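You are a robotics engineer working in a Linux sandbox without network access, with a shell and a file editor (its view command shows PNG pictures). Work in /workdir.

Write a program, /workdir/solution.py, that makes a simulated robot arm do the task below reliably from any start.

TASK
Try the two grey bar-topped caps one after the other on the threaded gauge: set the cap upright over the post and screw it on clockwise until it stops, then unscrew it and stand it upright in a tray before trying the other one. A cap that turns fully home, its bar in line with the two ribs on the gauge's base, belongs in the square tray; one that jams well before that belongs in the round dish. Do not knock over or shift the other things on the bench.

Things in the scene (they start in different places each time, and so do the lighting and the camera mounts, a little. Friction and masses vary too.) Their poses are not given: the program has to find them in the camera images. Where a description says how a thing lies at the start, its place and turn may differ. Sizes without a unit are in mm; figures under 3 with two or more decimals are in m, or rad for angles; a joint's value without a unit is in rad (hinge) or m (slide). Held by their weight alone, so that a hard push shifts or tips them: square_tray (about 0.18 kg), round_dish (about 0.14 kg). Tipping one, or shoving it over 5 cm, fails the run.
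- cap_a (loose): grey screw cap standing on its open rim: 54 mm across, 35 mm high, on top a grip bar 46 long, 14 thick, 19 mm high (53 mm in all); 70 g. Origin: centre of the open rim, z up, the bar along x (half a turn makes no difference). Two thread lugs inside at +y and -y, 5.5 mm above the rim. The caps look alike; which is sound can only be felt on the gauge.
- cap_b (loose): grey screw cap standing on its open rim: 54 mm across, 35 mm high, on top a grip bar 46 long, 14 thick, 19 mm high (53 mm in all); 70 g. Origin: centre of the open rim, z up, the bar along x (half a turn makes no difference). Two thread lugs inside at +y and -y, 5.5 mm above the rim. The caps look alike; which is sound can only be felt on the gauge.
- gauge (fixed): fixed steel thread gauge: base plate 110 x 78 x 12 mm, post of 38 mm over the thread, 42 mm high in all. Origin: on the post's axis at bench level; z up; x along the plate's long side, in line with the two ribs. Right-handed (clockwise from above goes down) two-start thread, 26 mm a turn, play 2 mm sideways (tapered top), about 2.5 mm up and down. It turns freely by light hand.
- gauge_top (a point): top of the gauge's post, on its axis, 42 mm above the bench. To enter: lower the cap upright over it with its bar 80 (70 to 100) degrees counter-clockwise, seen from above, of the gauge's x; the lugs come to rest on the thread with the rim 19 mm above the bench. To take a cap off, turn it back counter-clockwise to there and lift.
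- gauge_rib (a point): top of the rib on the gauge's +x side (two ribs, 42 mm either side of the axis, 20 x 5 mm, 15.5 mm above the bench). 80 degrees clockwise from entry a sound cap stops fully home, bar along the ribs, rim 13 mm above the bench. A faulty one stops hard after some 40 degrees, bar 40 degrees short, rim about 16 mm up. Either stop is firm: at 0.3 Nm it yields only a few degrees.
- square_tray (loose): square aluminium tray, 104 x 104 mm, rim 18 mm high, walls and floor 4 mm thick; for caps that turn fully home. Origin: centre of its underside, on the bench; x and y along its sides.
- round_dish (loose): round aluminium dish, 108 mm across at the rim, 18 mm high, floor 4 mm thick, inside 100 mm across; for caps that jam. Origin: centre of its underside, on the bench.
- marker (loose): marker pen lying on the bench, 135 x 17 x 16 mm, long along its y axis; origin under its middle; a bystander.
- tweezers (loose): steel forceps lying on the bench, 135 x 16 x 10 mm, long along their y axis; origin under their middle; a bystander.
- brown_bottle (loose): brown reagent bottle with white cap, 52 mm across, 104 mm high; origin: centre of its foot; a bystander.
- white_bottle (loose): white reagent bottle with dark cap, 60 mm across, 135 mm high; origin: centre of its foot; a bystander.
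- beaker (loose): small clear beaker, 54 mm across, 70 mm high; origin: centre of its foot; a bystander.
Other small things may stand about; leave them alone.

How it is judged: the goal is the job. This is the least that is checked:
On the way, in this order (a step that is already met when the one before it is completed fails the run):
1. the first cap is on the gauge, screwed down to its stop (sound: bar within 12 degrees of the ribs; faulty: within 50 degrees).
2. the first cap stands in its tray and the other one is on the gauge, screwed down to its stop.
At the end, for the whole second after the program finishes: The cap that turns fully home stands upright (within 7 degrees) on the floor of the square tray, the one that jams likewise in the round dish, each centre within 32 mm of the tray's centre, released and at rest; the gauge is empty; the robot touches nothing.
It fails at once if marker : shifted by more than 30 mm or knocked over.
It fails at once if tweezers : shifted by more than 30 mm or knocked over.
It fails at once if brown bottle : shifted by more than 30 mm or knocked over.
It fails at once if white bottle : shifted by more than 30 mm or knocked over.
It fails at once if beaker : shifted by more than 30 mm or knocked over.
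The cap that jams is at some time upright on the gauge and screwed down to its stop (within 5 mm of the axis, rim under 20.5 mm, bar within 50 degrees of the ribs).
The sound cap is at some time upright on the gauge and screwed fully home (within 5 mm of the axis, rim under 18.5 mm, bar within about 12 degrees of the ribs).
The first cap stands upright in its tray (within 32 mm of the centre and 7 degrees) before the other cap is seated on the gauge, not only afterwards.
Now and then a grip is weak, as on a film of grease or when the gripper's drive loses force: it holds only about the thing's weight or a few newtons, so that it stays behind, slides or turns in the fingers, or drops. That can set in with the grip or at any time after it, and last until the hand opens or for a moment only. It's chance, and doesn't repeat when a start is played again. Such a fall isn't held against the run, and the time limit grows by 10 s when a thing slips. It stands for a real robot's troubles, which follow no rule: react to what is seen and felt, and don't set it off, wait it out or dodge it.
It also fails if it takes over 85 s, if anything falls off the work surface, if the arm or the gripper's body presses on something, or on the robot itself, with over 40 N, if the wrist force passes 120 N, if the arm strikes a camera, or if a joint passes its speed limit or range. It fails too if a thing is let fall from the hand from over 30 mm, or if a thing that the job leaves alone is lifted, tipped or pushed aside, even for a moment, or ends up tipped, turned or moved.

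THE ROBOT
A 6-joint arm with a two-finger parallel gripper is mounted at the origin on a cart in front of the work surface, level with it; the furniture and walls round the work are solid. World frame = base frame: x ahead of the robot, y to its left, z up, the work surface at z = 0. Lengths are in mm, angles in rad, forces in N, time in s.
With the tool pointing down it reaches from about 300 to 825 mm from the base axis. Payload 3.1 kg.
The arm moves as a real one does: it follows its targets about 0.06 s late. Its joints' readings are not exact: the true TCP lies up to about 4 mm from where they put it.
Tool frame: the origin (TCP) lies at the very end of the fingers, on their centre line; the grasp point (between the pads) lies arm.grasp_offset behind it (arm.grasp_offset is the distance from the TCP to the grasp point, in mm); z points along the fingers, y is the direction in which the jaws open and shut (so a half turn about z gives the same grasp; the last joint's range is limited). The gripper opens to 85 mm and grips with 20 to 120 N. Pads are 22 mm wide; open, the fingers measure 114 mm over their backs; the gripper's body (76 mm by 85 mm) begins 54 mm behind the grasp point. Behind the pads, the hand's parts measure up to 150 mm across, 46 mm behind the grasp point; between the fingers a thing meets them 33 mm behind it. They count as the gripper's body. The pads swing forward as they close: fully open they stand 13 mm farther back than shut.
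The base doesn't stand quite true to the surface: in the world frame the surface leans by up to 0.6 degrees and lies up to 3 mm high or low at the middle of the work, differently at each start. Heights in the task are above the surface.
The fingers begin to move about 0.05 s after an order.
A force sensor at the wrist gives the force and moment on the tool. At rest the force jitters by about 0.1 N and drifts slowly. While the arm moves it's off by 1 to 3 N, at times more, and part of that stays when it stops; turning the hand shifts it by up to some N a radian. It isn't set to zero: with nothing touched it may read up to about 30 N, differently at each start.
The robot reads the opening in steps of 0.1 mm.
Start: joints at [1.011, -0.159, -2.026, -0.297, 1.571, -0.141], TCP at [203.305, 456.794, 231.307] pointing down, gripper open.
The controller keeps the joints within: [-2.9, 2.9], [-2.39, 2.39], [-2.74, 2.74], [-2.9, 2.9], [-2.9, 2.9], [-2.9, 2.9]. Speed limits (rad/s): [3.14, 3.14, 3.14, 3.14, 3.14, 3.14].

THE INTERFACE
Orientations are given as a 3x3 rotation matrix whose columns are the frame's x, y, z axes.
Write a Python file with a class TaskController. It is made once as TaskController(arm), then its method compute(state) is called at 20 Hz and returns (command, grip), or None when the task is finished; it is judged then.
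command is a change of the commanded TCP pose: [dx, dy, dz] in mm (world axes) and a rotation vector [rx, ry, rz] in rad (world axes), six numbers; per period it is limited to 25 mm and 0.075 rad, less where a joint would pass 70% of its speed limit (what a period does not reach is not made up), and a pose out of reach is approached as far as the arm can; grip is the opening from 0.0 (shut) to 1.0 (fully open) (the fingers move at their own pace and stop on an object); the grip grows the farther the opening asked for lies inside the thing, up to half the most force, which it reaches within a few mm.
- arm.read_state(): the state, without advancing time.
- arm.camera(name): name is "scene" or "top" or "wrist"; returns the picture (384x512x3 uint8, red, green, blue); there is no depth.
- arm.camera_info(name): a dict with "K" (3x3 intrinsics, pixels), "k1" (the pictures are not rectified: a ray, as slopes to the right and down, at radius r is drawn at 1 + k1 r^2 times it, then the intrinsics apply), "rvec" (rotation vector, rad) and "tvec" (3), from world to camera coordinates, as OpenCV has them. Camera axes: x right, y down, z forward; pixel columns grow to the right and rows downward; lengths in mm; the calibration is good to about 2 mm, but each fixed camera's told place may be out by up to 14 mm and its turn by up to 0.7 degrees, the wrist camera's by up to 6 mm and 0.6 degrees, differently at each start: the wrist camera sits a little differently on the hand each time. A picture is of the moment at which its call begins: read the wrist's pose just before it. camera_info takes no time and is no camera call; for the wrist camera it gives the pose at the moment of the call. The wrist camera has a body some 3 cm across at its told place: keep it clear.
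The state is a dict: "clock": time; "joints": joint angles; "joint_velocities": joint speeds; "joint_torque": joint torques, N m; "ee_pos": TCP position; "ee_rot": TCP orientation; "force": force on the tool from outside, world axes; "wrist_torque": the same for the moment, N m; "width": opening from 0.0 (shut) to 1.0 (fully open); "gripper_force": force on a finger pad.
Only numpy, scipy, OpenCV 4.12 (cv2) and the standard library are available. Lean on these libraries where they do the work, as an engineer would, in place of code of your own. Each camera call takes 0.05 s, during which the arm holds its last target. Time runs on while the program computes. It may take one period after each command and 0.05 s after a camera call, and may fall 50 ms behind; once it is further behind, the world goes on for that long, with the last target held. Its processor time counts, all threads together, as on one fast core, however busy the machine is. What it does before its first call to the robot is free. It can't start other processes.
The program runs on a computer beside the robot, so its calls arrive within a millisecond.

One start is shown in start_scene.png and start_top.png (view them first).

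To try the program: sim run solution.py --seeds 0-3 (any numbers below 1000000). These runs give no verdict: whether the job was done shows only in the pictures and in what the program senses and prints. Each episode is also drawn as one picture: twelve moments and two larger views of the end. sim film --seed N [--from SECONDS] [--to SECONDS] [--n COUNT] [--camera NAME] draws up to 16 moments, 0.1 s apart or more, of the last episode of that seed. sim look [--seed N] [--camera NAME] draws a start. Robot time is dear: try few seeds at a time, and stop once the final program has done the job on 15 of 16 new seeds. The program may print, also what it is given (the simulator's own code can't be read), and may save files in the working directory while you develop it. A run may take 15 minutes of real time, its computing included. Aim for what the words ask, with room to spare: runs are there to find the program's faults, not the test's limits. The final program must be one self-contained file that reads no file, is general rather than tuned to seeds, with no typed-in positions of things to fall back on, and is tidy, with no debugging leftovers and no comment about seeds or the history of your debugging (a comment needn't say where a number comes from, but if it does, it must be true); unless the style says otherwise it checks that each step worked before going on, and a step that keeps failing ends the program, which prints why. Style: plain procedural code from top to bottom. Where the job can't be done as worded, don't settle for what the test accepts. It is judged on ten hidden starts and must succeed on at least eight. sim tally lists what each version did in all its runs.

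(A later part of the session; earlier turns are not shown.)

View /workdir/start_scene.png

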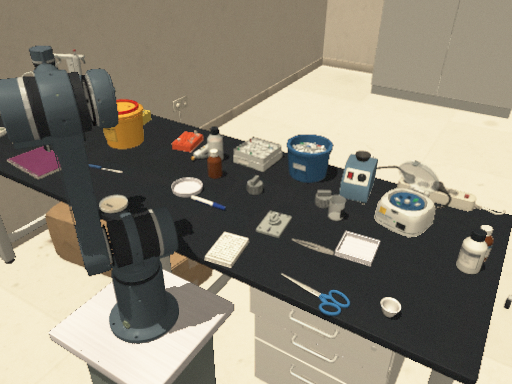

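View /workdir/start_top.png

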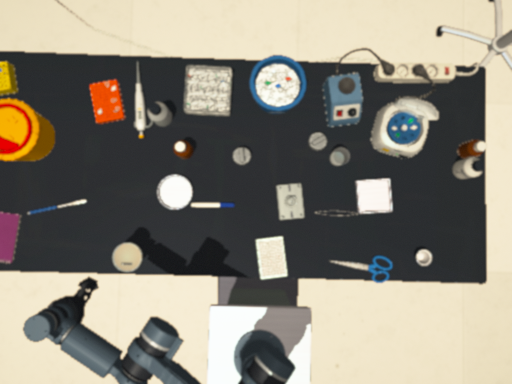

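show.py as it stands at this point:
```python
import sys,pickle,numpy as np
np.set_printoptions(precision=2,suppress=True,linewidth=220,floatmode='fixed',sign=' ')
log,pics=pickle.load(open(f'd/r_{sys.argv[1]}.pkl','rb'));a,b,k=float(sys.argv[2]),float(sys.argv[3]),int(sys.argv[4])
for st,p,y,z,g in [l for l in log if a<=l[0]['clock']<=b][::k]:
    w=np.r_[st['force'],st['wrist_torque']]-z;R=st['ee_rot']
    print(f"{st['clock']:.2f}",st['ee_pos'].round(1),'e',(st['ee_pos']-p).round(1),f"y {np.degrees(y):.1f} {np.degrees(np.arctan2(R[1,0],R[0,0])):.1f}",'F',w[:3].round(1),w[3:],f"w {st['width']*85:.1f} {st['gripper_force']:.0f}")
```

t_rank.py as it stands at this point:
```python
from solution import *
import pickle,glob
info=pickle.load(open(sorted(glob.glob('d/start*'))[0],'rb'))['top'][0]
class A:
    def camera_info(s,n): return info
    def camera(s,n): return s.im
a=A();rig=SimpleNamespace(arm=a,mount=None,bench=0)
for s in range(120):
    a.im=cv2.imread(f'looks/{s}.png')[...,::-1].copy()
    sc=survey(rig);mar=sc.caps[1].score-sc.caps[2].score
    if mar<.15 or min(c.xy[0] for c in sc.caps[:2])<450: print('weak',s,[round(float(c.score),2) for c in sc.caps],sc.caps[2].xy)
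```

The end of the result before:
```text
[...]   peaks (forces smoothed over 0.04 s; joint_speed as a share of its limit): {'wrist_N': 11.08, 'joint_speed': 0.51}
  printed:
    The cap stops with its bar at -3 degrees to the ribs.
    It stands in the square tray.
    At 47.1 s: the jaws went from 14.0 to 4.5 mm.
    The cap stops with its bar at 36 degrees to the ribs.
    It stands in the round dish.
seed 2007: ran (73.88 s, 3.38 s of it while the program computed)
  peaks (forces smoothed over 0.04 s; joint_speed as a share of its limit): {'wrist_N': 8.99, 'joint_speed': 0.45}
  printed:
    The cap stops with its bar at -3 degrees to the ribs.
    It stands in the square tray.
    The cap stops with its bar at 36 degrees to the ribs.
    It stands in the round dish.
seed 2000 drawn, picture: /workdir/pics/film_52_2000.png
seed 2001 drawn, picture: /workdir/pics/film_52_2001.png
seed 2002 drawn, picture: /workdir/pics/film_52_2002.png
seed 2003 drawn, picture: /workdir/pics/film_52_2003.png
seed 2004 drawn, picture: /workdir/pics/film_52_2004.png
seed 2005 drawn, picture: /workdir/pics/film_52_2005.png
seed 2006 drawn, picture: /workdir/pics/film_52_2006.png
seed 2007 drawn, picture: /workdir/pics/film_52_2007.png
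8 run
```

```bash
cd /workdir; python3 show.py 4448 5 30 1 | awk -F'[][]' '{split($8,t," "); if (t[3]>0.1 && $9 ~ /w 12/) print}' | head -16; sim run solution.py --seeds 2008-2015; python3 - <<'E'
import cv2,numpy as np,glob
T=[]
for s in range(2000,2016):
    im=cv2.imread(glob.glob(f'pics/film_*_{s}.png')[0])[675:,600:]
    T.append(cv2.putText(cv2.resize(im[90:350,110:510],None,fx=1.25,fy=1.25,interpolation=cv2.INTER_CUBIC),str(s),(5,315),0,.7,(0,0,255),2))
cv2.imwrite('m.png',np.vstack([np.hstack(T[r:r+4]) for r in range(0,16,4)]))
E
```

View /workdir/m.png

```text
14.07 [ 587.60  119.60  100.40] e [ 3.50  4.40  1.90] y -35.3 -41.4 F [ 0.50  0.50 -1.40] [ 0.05 -0.09  0.11] w 12.5 61
14.22 [ 584.90  113.50  100.50] e [ 3.40  4.70  1.90] y -25.5 -32.1 F [-0.90 -0.20  0.40] [ 0.08 -0.10  0.12] w 12.5 61
14.28 [ 584.10  111.30  100.50] e [ 3.40  4.80  1.90] y -22.0 -28.8 F [ 1.70 -0.20 -0.20] [ 0.07 -0.11  0.13] w 12.5 61
14.32 [ 583.20  109.10  100.50] e [ 3.30  4.90  1.90] y -18.5 -25.5 F [ 1.50 -0.50  1.40] [ 0.09 -0.11  0.13] w 12.5 61
14.38 [ 582.40  106.80  100.50] e [ 3.30  5.00  1.90] y -15.0 -22.0 F [ 0.80 -0.20  0.80] [ 0.10 -0.11  0.13] w 12.5 61
14.43 [ 581.60  104.50  100.50] e [ 3.20  5.10  2.00] y -11.4 -18.5 F [-1.30  0.30 -0.80] [ 0.12 -0.11  0.13] w 12.5 61
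14.47 [ 580.80  102.20  100.50] e [ 3.10  5.10  2.00] y -7.8 -15.0 F [ 0.30 -1.10 -1.60] [ 0.12 -0.13  0.12] w 12.5 61
14.53 [ 580.10   99.80  100.60] e [ 3.00  5.20  2.00] y -4.1 -11.4 F [ 1.20  0.00 -0.50] [ 0.14 -0.13  0.14] w 12.5 61
14.57 [ 579.40   97.30  100.60] e [ 2.90  5.30  2.00] y -0.4 -7.8 F [-0.30  1.00  0.40] [ 0.14 -0.13  0.14] w 12.5 61
14.62 [ 578.80   94.90  100.60] e [ 2.80  5.30  2.00] y 3.3 -4.1 F [-0.70  0.10  0.10] [ 0.15 -0.14  0.14] w 12.5 61
14.68 [ 578.30   92.40  100.60] e [ 2.60  5.30  2.00] y 7.1 -0.4 F [-2.00 -1.60 -1.00] [ 0.17 -0.13  0.14] w 12.5 61
14.72 [ 577.80   89.90  100.60] e [ 2.50  5.30  2.00] y 10.8 3.3 F [-0.80 -0.30 -0.80] [ 0.17 -0.13  0.14] w 12.5 61
14.78 [ 577.40   87.30  100.60] e [ 2.40  5.40  2.00] y 14.6 7.1 F [-0.60 -0.80 -0.00] [ 0.18 -0.14  0.14] w 12.5 61
14.82 [ 577.00   84.80  100.60] e [ 2.20  5.40  2.00] y 18.3 10.8 F [-0.40  0.00  0.20] [ 0.20 -0.14  0.14] w 12.5 61
14.88 [ 576.80   82.20  100.60] e [ 2.10  5.40  2.10] y 22.0 14.5 F [ 0.20 -0.20  0.20] [ 0.20 -0.15  0.13] w 12.5 61
14.93 [ 576.60   79.70  100.60] e [ 2.00  5.30  2.10] y 25.7 18.3 F [-0.30  1.20 -0.00] [ 0.21 -0.12  0.14] w 12.5 61
seed 2008: ran (51.04 s, 1.59 s of it while the program computed)
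  peaks (forces smoothed over 0.04 s; joint_speed as a share of its limit): {'wrist_N': 9.85, 'joint_speed': 0.44}
  printed:
    The cap stops with its bar at 36 degrees to the ribs.
    It stands in the round dish.
    The cap stops with its bar at -3 degrees to the ribs.
    It stands in the square tray.
seed 2009: ran (51.1 s, 2.0 s of it while the program computed)
  peaks (forces smoothed over 0.04 s; joint_speed as a share of its limit): {'wrist_N': 8.76, 'joint_speed': 0.44}
  printed:
    The cap stops with its bar at -4 degrees to the ribs.
    It stands in the square tray.
    The cap stops with its bar at 37 degrees to the ribs.
    It stands in the round dish.
seed 2010: ran (58.45 s, 2.25 s of it while the program computed)
  peaks (forces smoothed over 0.04 s; joint_speed as a share of its limit): {'wrist_N': 13.95, 'joint_speed': 0.44}
  printed:
    The cap stops with its bar at -3 degrees to the ribs.
    It stands in the square tray.
    The cap stops with its bar at 36 degrees to the ribs.
    It stands in the round dish.
seed 2011: ran (55.45 s, 1.7 s of it while the program computed)
  peaks (forces smoothed over 0.04 s; joint_speed as a share of its limit): {'wrist_N': 11.91, 'joint_speed': 0.44}
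  printed:
    The cap stops with its bar at -3 degrees to the ribs.
    It stands in the square tray.
    The cap stops with its bar at 36 degrees to the ribs.
    It stands in the round dish.
seed 2012: ran (55.26 s, 1.81 s of it while the program computed)
  peaks (forces smoothed over 0.04 s; joint_speed as a share of its limit): {'wrist_N': 12.15, 'joint_speed': 0.44}
  printed:
    The cap stops with its bar at -3 degrees to the ribs.
    It stands in the square tray.
    The cap stops with its bar at 36 degrees to the ribs.
    It stands in the round dish.
seed 2013: ran (53.39 s, 1.84 s of it while the program computed)
  peaks (forces smoothed over 0.04 s; joint_speed as a share of its limit): {'wrist_N': 12.35, 'joint_speed': 0.44}
  printed:
    The cap stops with its bar at 36 degrees to the ribs.
    It stands in the round dish.
    The cap stops with its bar at -3 degrees to the ribs.
    It stands in the square tray.
seed 2014: ran (51.85 s, 1.8 s of it while the program computed)
  peaks (forces smoothed over 0.04 s; joint_speed as a share of its limit): {'wrist_N': 8.19, 'joint_speed': 0.45}
  printed:
    The cap stops with its bar at 36 degrees to the ribs.
    It stands in the round dish.
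    The cap stops with its bar at -3 degrees to the ribs.
    It stands in the square tray.
seed 2015: ran (61.26 s, 2.76 s of it while the program computed)
  peaks (forces smoothed over 0.04 s; joint_speed as a share of its limit): {'wrist_N': 8.86, 'joint_speed': 0.45}
  printed:
    The cap stops with its bar at 37 degrees to the ribs.
    It stands in the round dish.
    The cap stops with its bar at -3 degrees to the ribs.
    It stands in the square tray.
seed 2008 drawn, picture: /workdir/pics/film_60_2008.png
seed 2009 drawn, picture: /workdir/pics/film_60_2009.png
seed 2010 drawn, picture: /workdir/pics/film_60_2010.png
seed 2011 drawn, picture: /workdir/pics/film_60_2011.png
seed 2012 drawn, picture: /workdir/pics/film_60_2012.png
seed 2013 drawn, picture: /workdir/pics/film_60_2013.png
seed 2014 drawn, picture: /workdir/pics/film_60_2014.png
seed 2015 drawn, picture: /workdir/pics/film_60_2015.png
8 run
```

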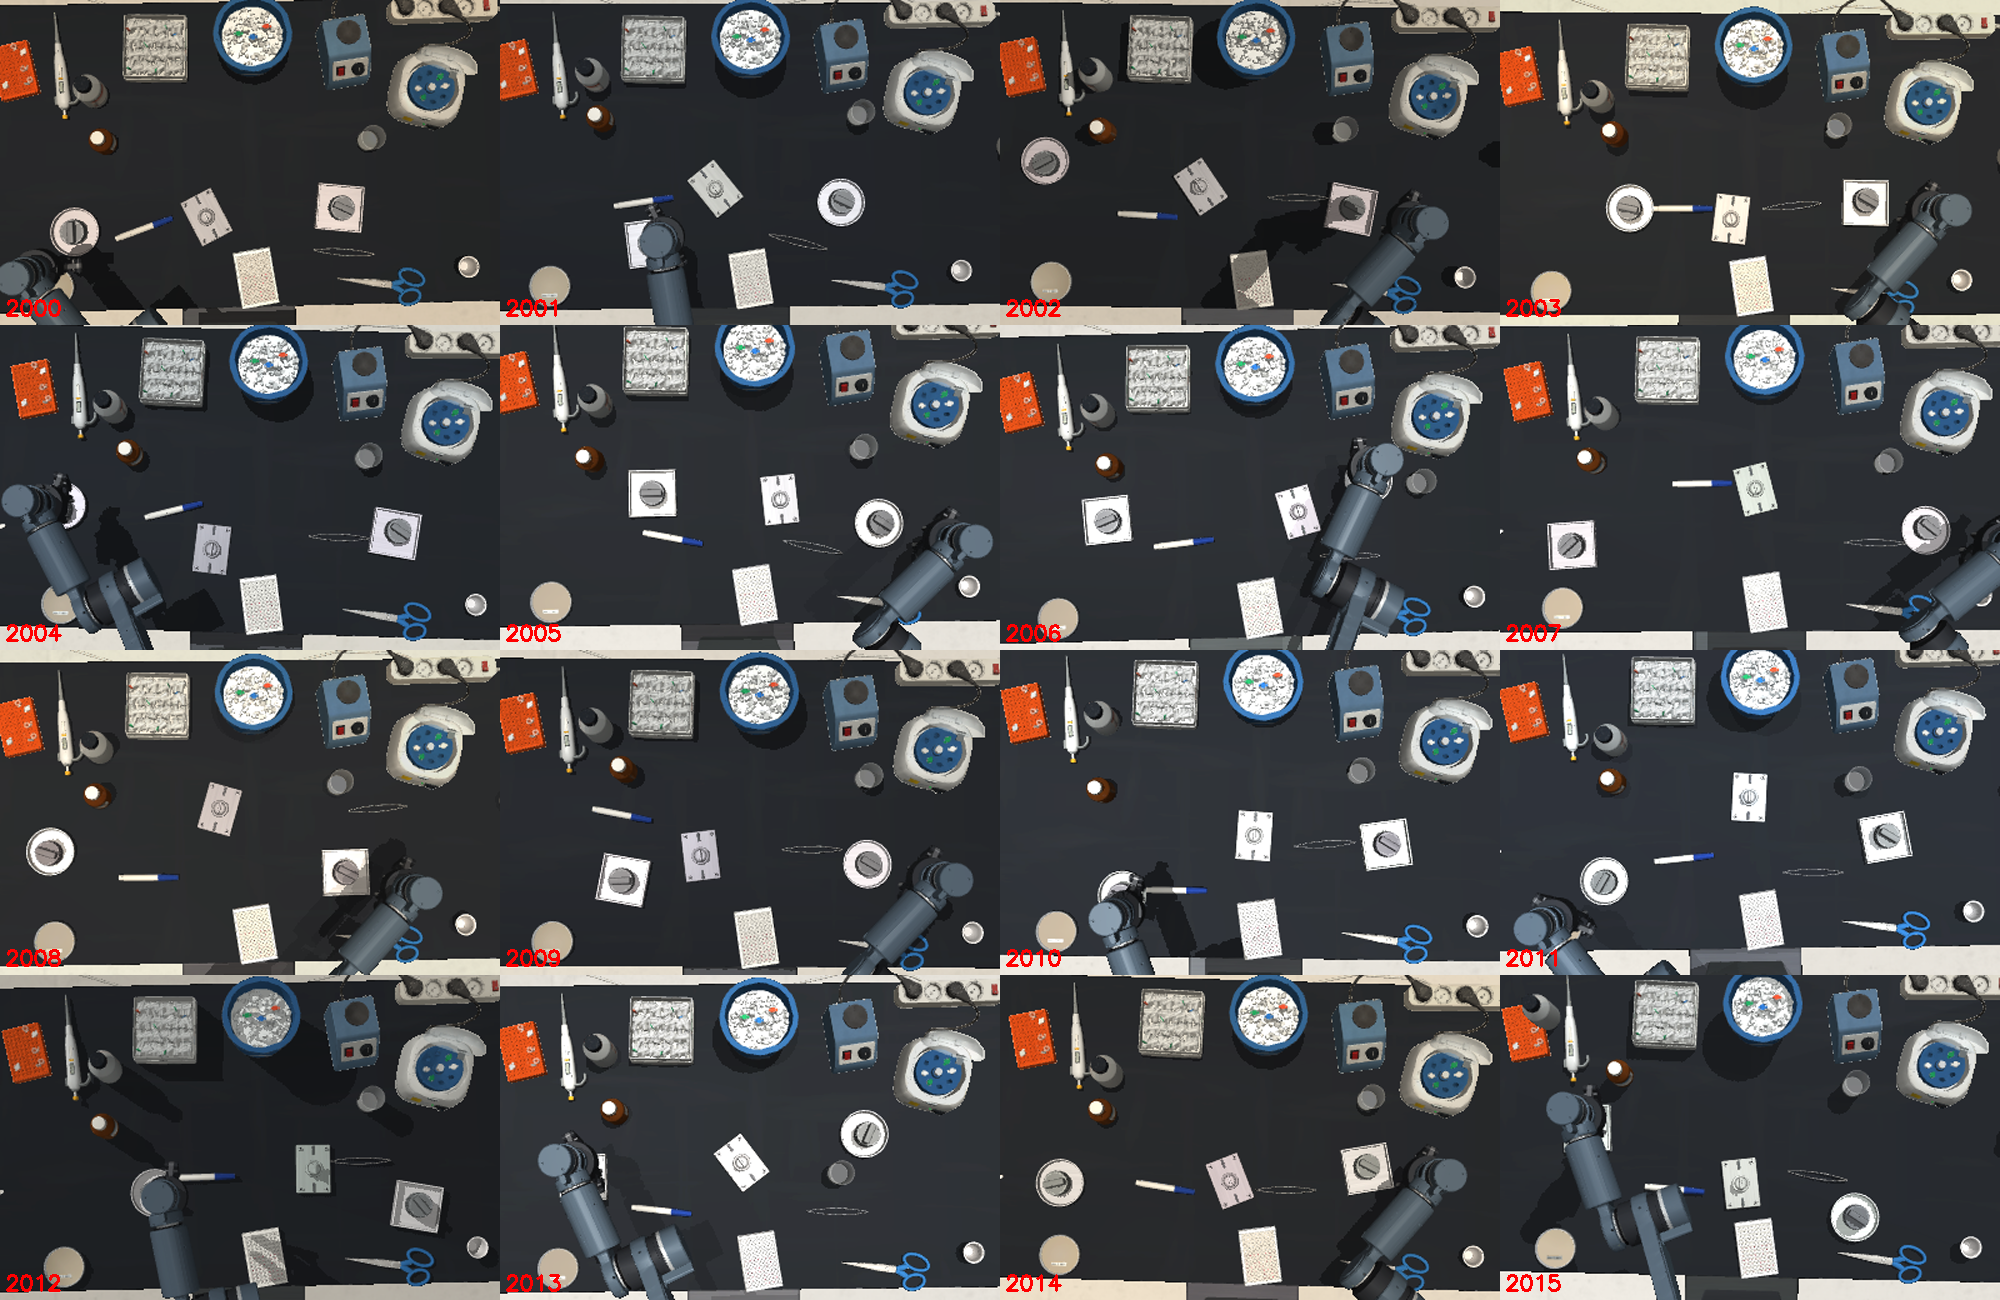

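```bash
cd /workdir; for s in $(seq 2000 2015); do f=$(sim look --seed $s --camera top | awk '{print $2}'); mv $f looks/$s.png; done; python3 - <<'E'
import cv2,numpy as np,glob
T=[]
for s in range(2000,2016):
    f=cv2.imread(glob.glob(f'pics/film_*_{s}.png')[0])[675:]
    e=cv2.cvtColor(f[:,600:],cv2.COLOR_BGR2GRAY);b=cv2.cvtColor(cv2.resize(cv2.imread(f'looks/{s}.png'),(600,450),interpolation=cv2.INTER_CUBIC),cv2.COLOR_BGR2GRAY)
    e=cv2.convertScaleAbs(cv2.GaussianBlur(e,(0,0),.8),alpha=b.mean()/e.mean())
    o=np.dstack([e,e,b])[90:330,130:490].copy()
    T.append(cv2.putText(np.hstack([o,cv2.resize(f[:260,190:430],(150,162))[np.clip(np.arange(240),0,161)]]),str(s),(5,230),0,.6,(0,255,255),2))
cv2.imwrite('m.png',np.vstack([np.hstack(T[r:r+4]) for r in range(0,16,4)]))
E
sim tally | tail -30; grep -n "print\|seed" solution.py
```

View /workdir/m.png

```text
versions 1-4: 8 runs
version 5, dev.py: 4 runs, on seeds 18-20,32; peak wrist force 73 N, highest fall 0 mm, largest shift of a thing to be left alone 0 mm
version 6, dev.py: 4 runs, on seeds 3,19-20,87; peak wrist force 58 N, highest fall 0 mm, largest shift of a thing to be left alone 0 mm
version 7, dev.py: 4 runs, on seeds 3,19-20,73; peak wrist force 12 N, highest fall 0 mm, largest shift of a thing to be left alone 26 mm
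version 8, dev1.py: 2 runs, on seeds 2,4; peak wrist force 50 N, highest fall 45 mm, largest shift of a thing to be left alone 0 mm
version 9, dev1.py: 2 runs, on seeds 2,5; peak wrist force 23 N, highest fall 50 mm, largest shift of a thing to be left alone 9 mm
version 10, dev1.py: 4 runs, on seeds 2,5-7; peak wrist force 13 N, highest fall 45 mm, largest shift of a thing to be left alone 0 mm
version 11, dev1.py: 2 runs, on seeds 2,5; peak wrist force 13 N, highest fall 46 mm, largest shift of a thing to be left alone 89 mm
version 12, dev2.py: 2 runs, on seeds 11,13; peak wrist force 14 N, highest fall 5 mm, largest shift of a thing to be left alone 0 mm
version 13, solution.py: 8 runs, on seeds 1000-1007; peak wrist force 13 N, highest fall 0 mm, largest shift of a thing to be left alone 0 mm
version 14, dev.py: 2 runs, on seeds 1003,1005; peak wrist force 12 N, highest fall 0 mm, largest shift of a thing to be left alone 0 mm
version 15, dev.py: 2 runs, on seeds 1003,1005; peak wrist force 11 N, highest fall 0 mm, largest shift of a thing to be left alone 0 mm
version 16, solution.py as it stands: 16 runs, on seeds 2000-2015; peak wrist force 15 N, highest fall 0 mm, largest shift of a thing to be left alone 0 mm
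752:                print(f"The cap stops with its bar at {round(short)} degrees to the ribs.")
842:            print(f"At {rig.state['clock']:.1f} s: {reason}.")
866:        print(f"It stands in the {tray}.")
891:            print(f"Stopped: {reason}")
```

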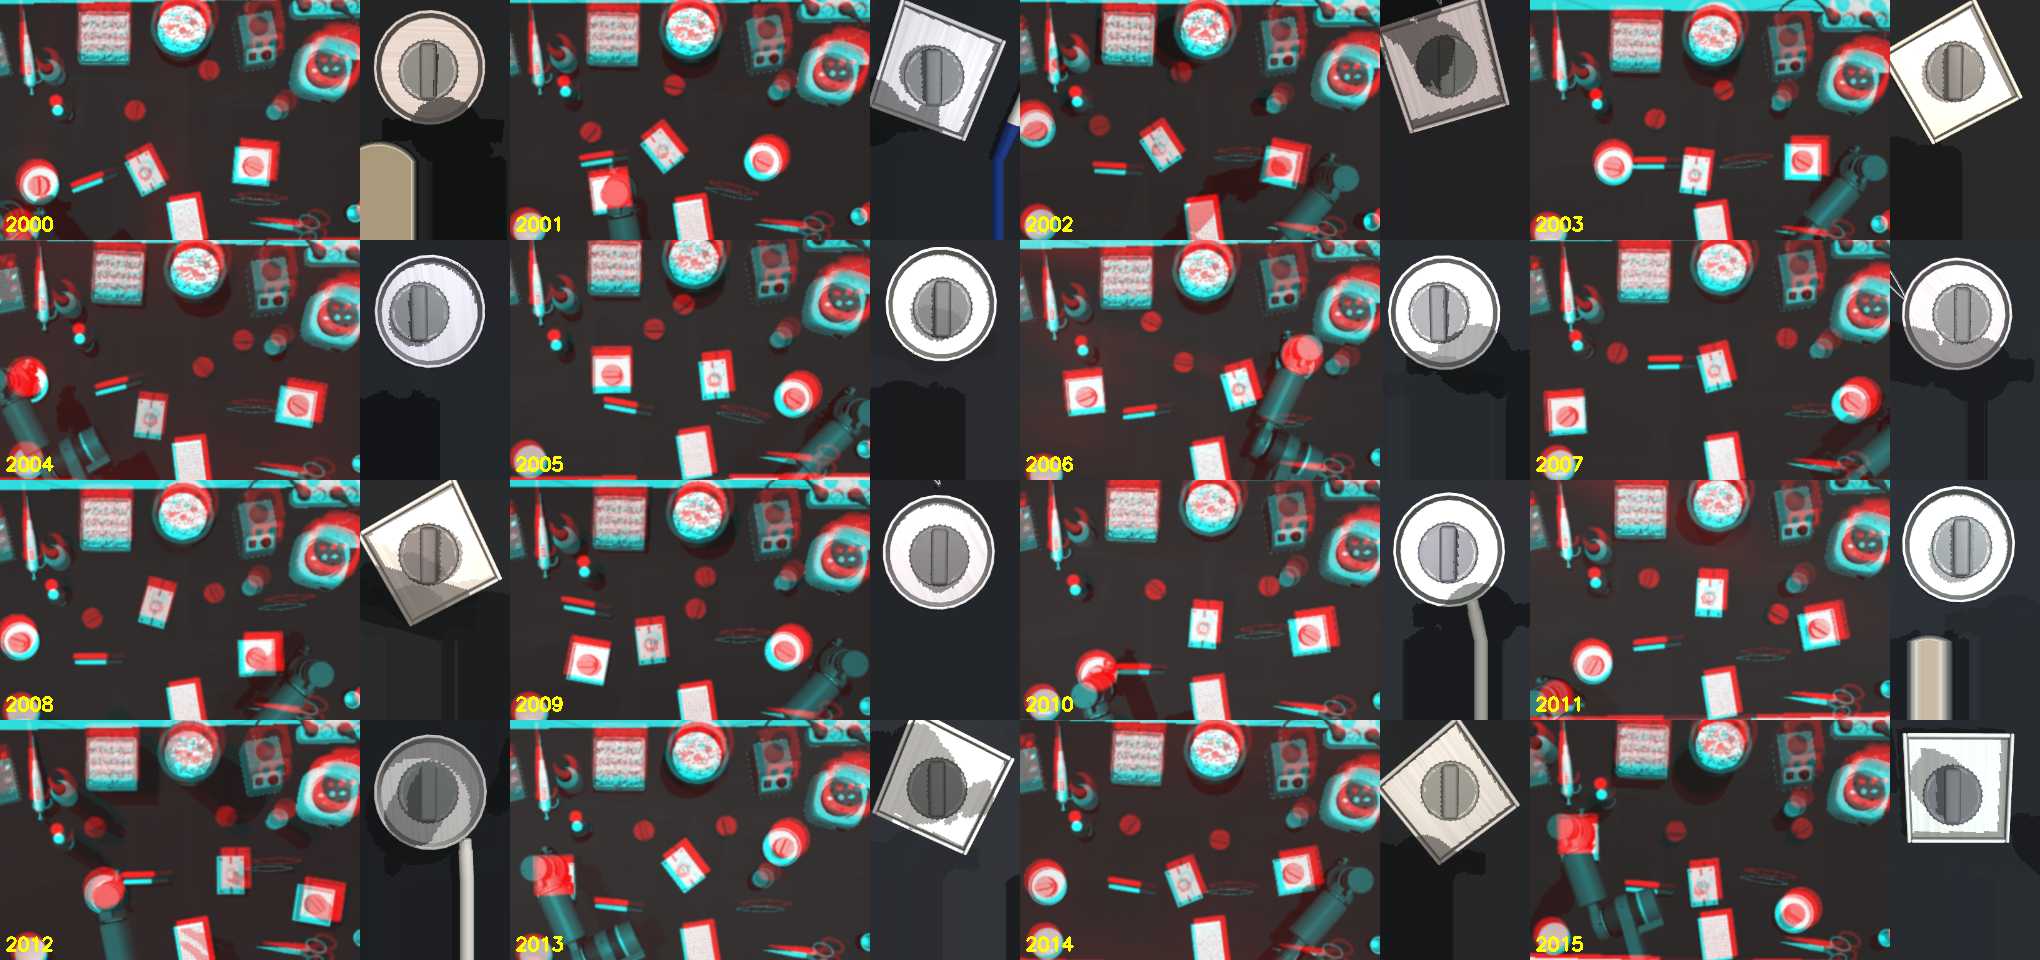

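```bash
cd /workdir; a=$(sim film --seed 73 --from 44 --to 52 --n 12 --camera wrist | awk '{print $2}'); b=$(sim film --seed 5 --from 29 --to 39 --n 12 --camera wrist | awk '{print $2}'); python3 -c "
import cv2,numpy as np
a=cv2.imread('$a');b=cv2.imread('$b');print(a.shape,b.shape);cv2.imwrite('m.png',np.vstack([a,b]))"
```

View /workdir/m.png

```text
(675, 1200, 3) (675, 1200, 3)
```

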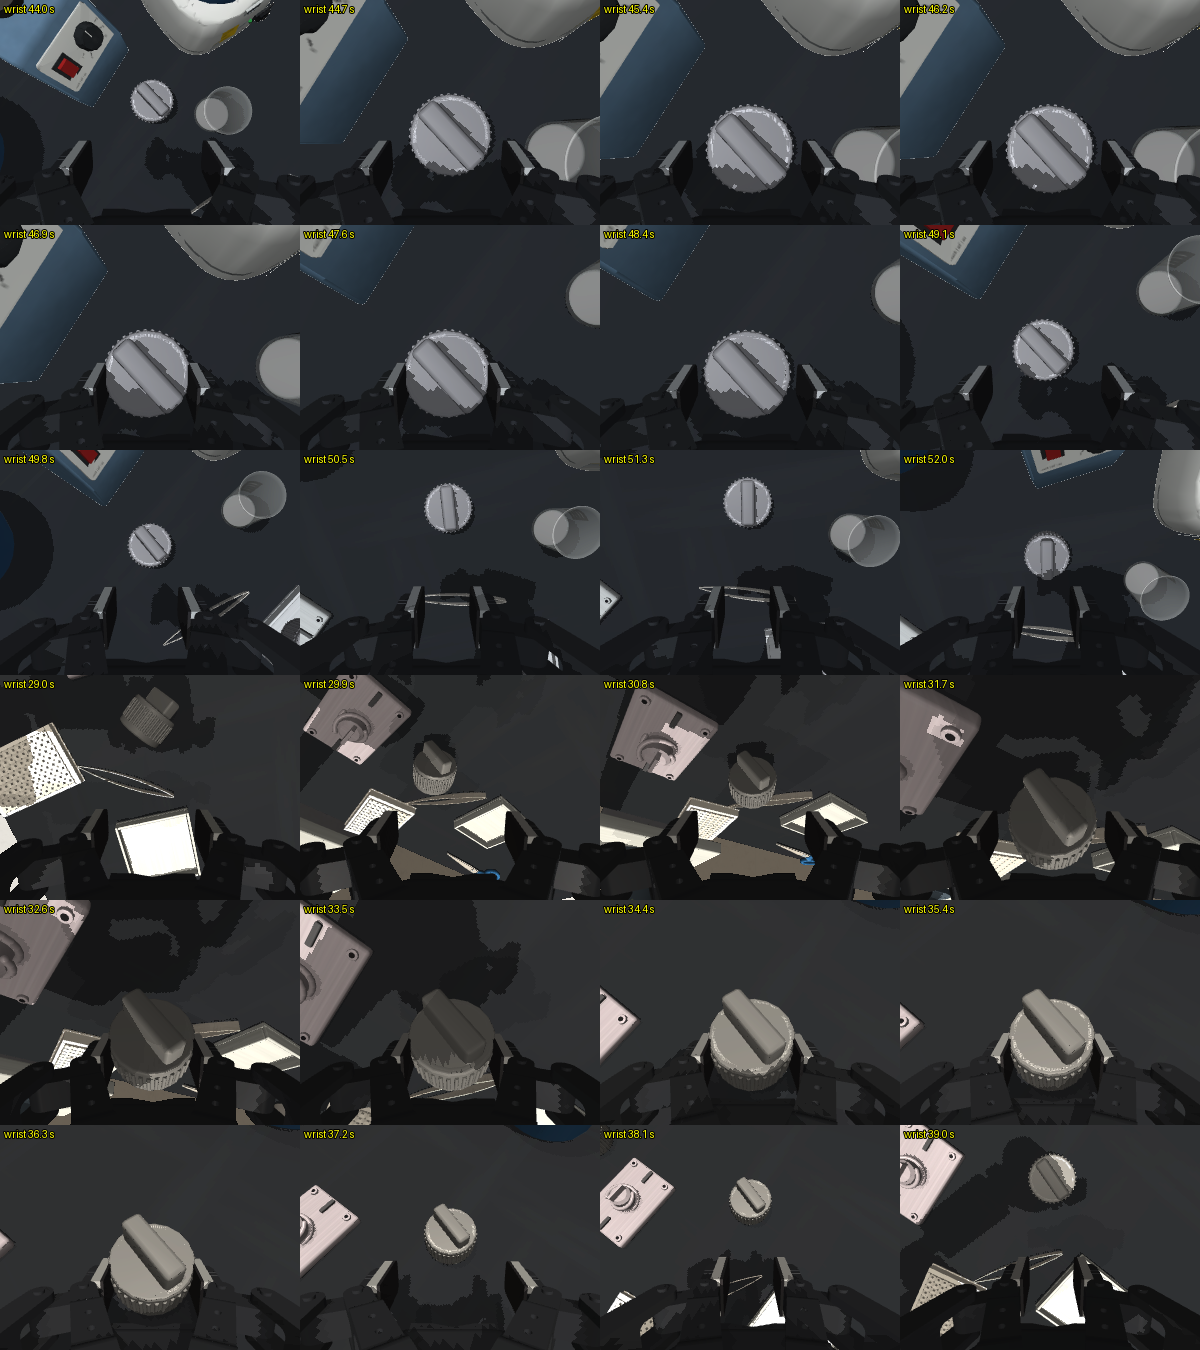

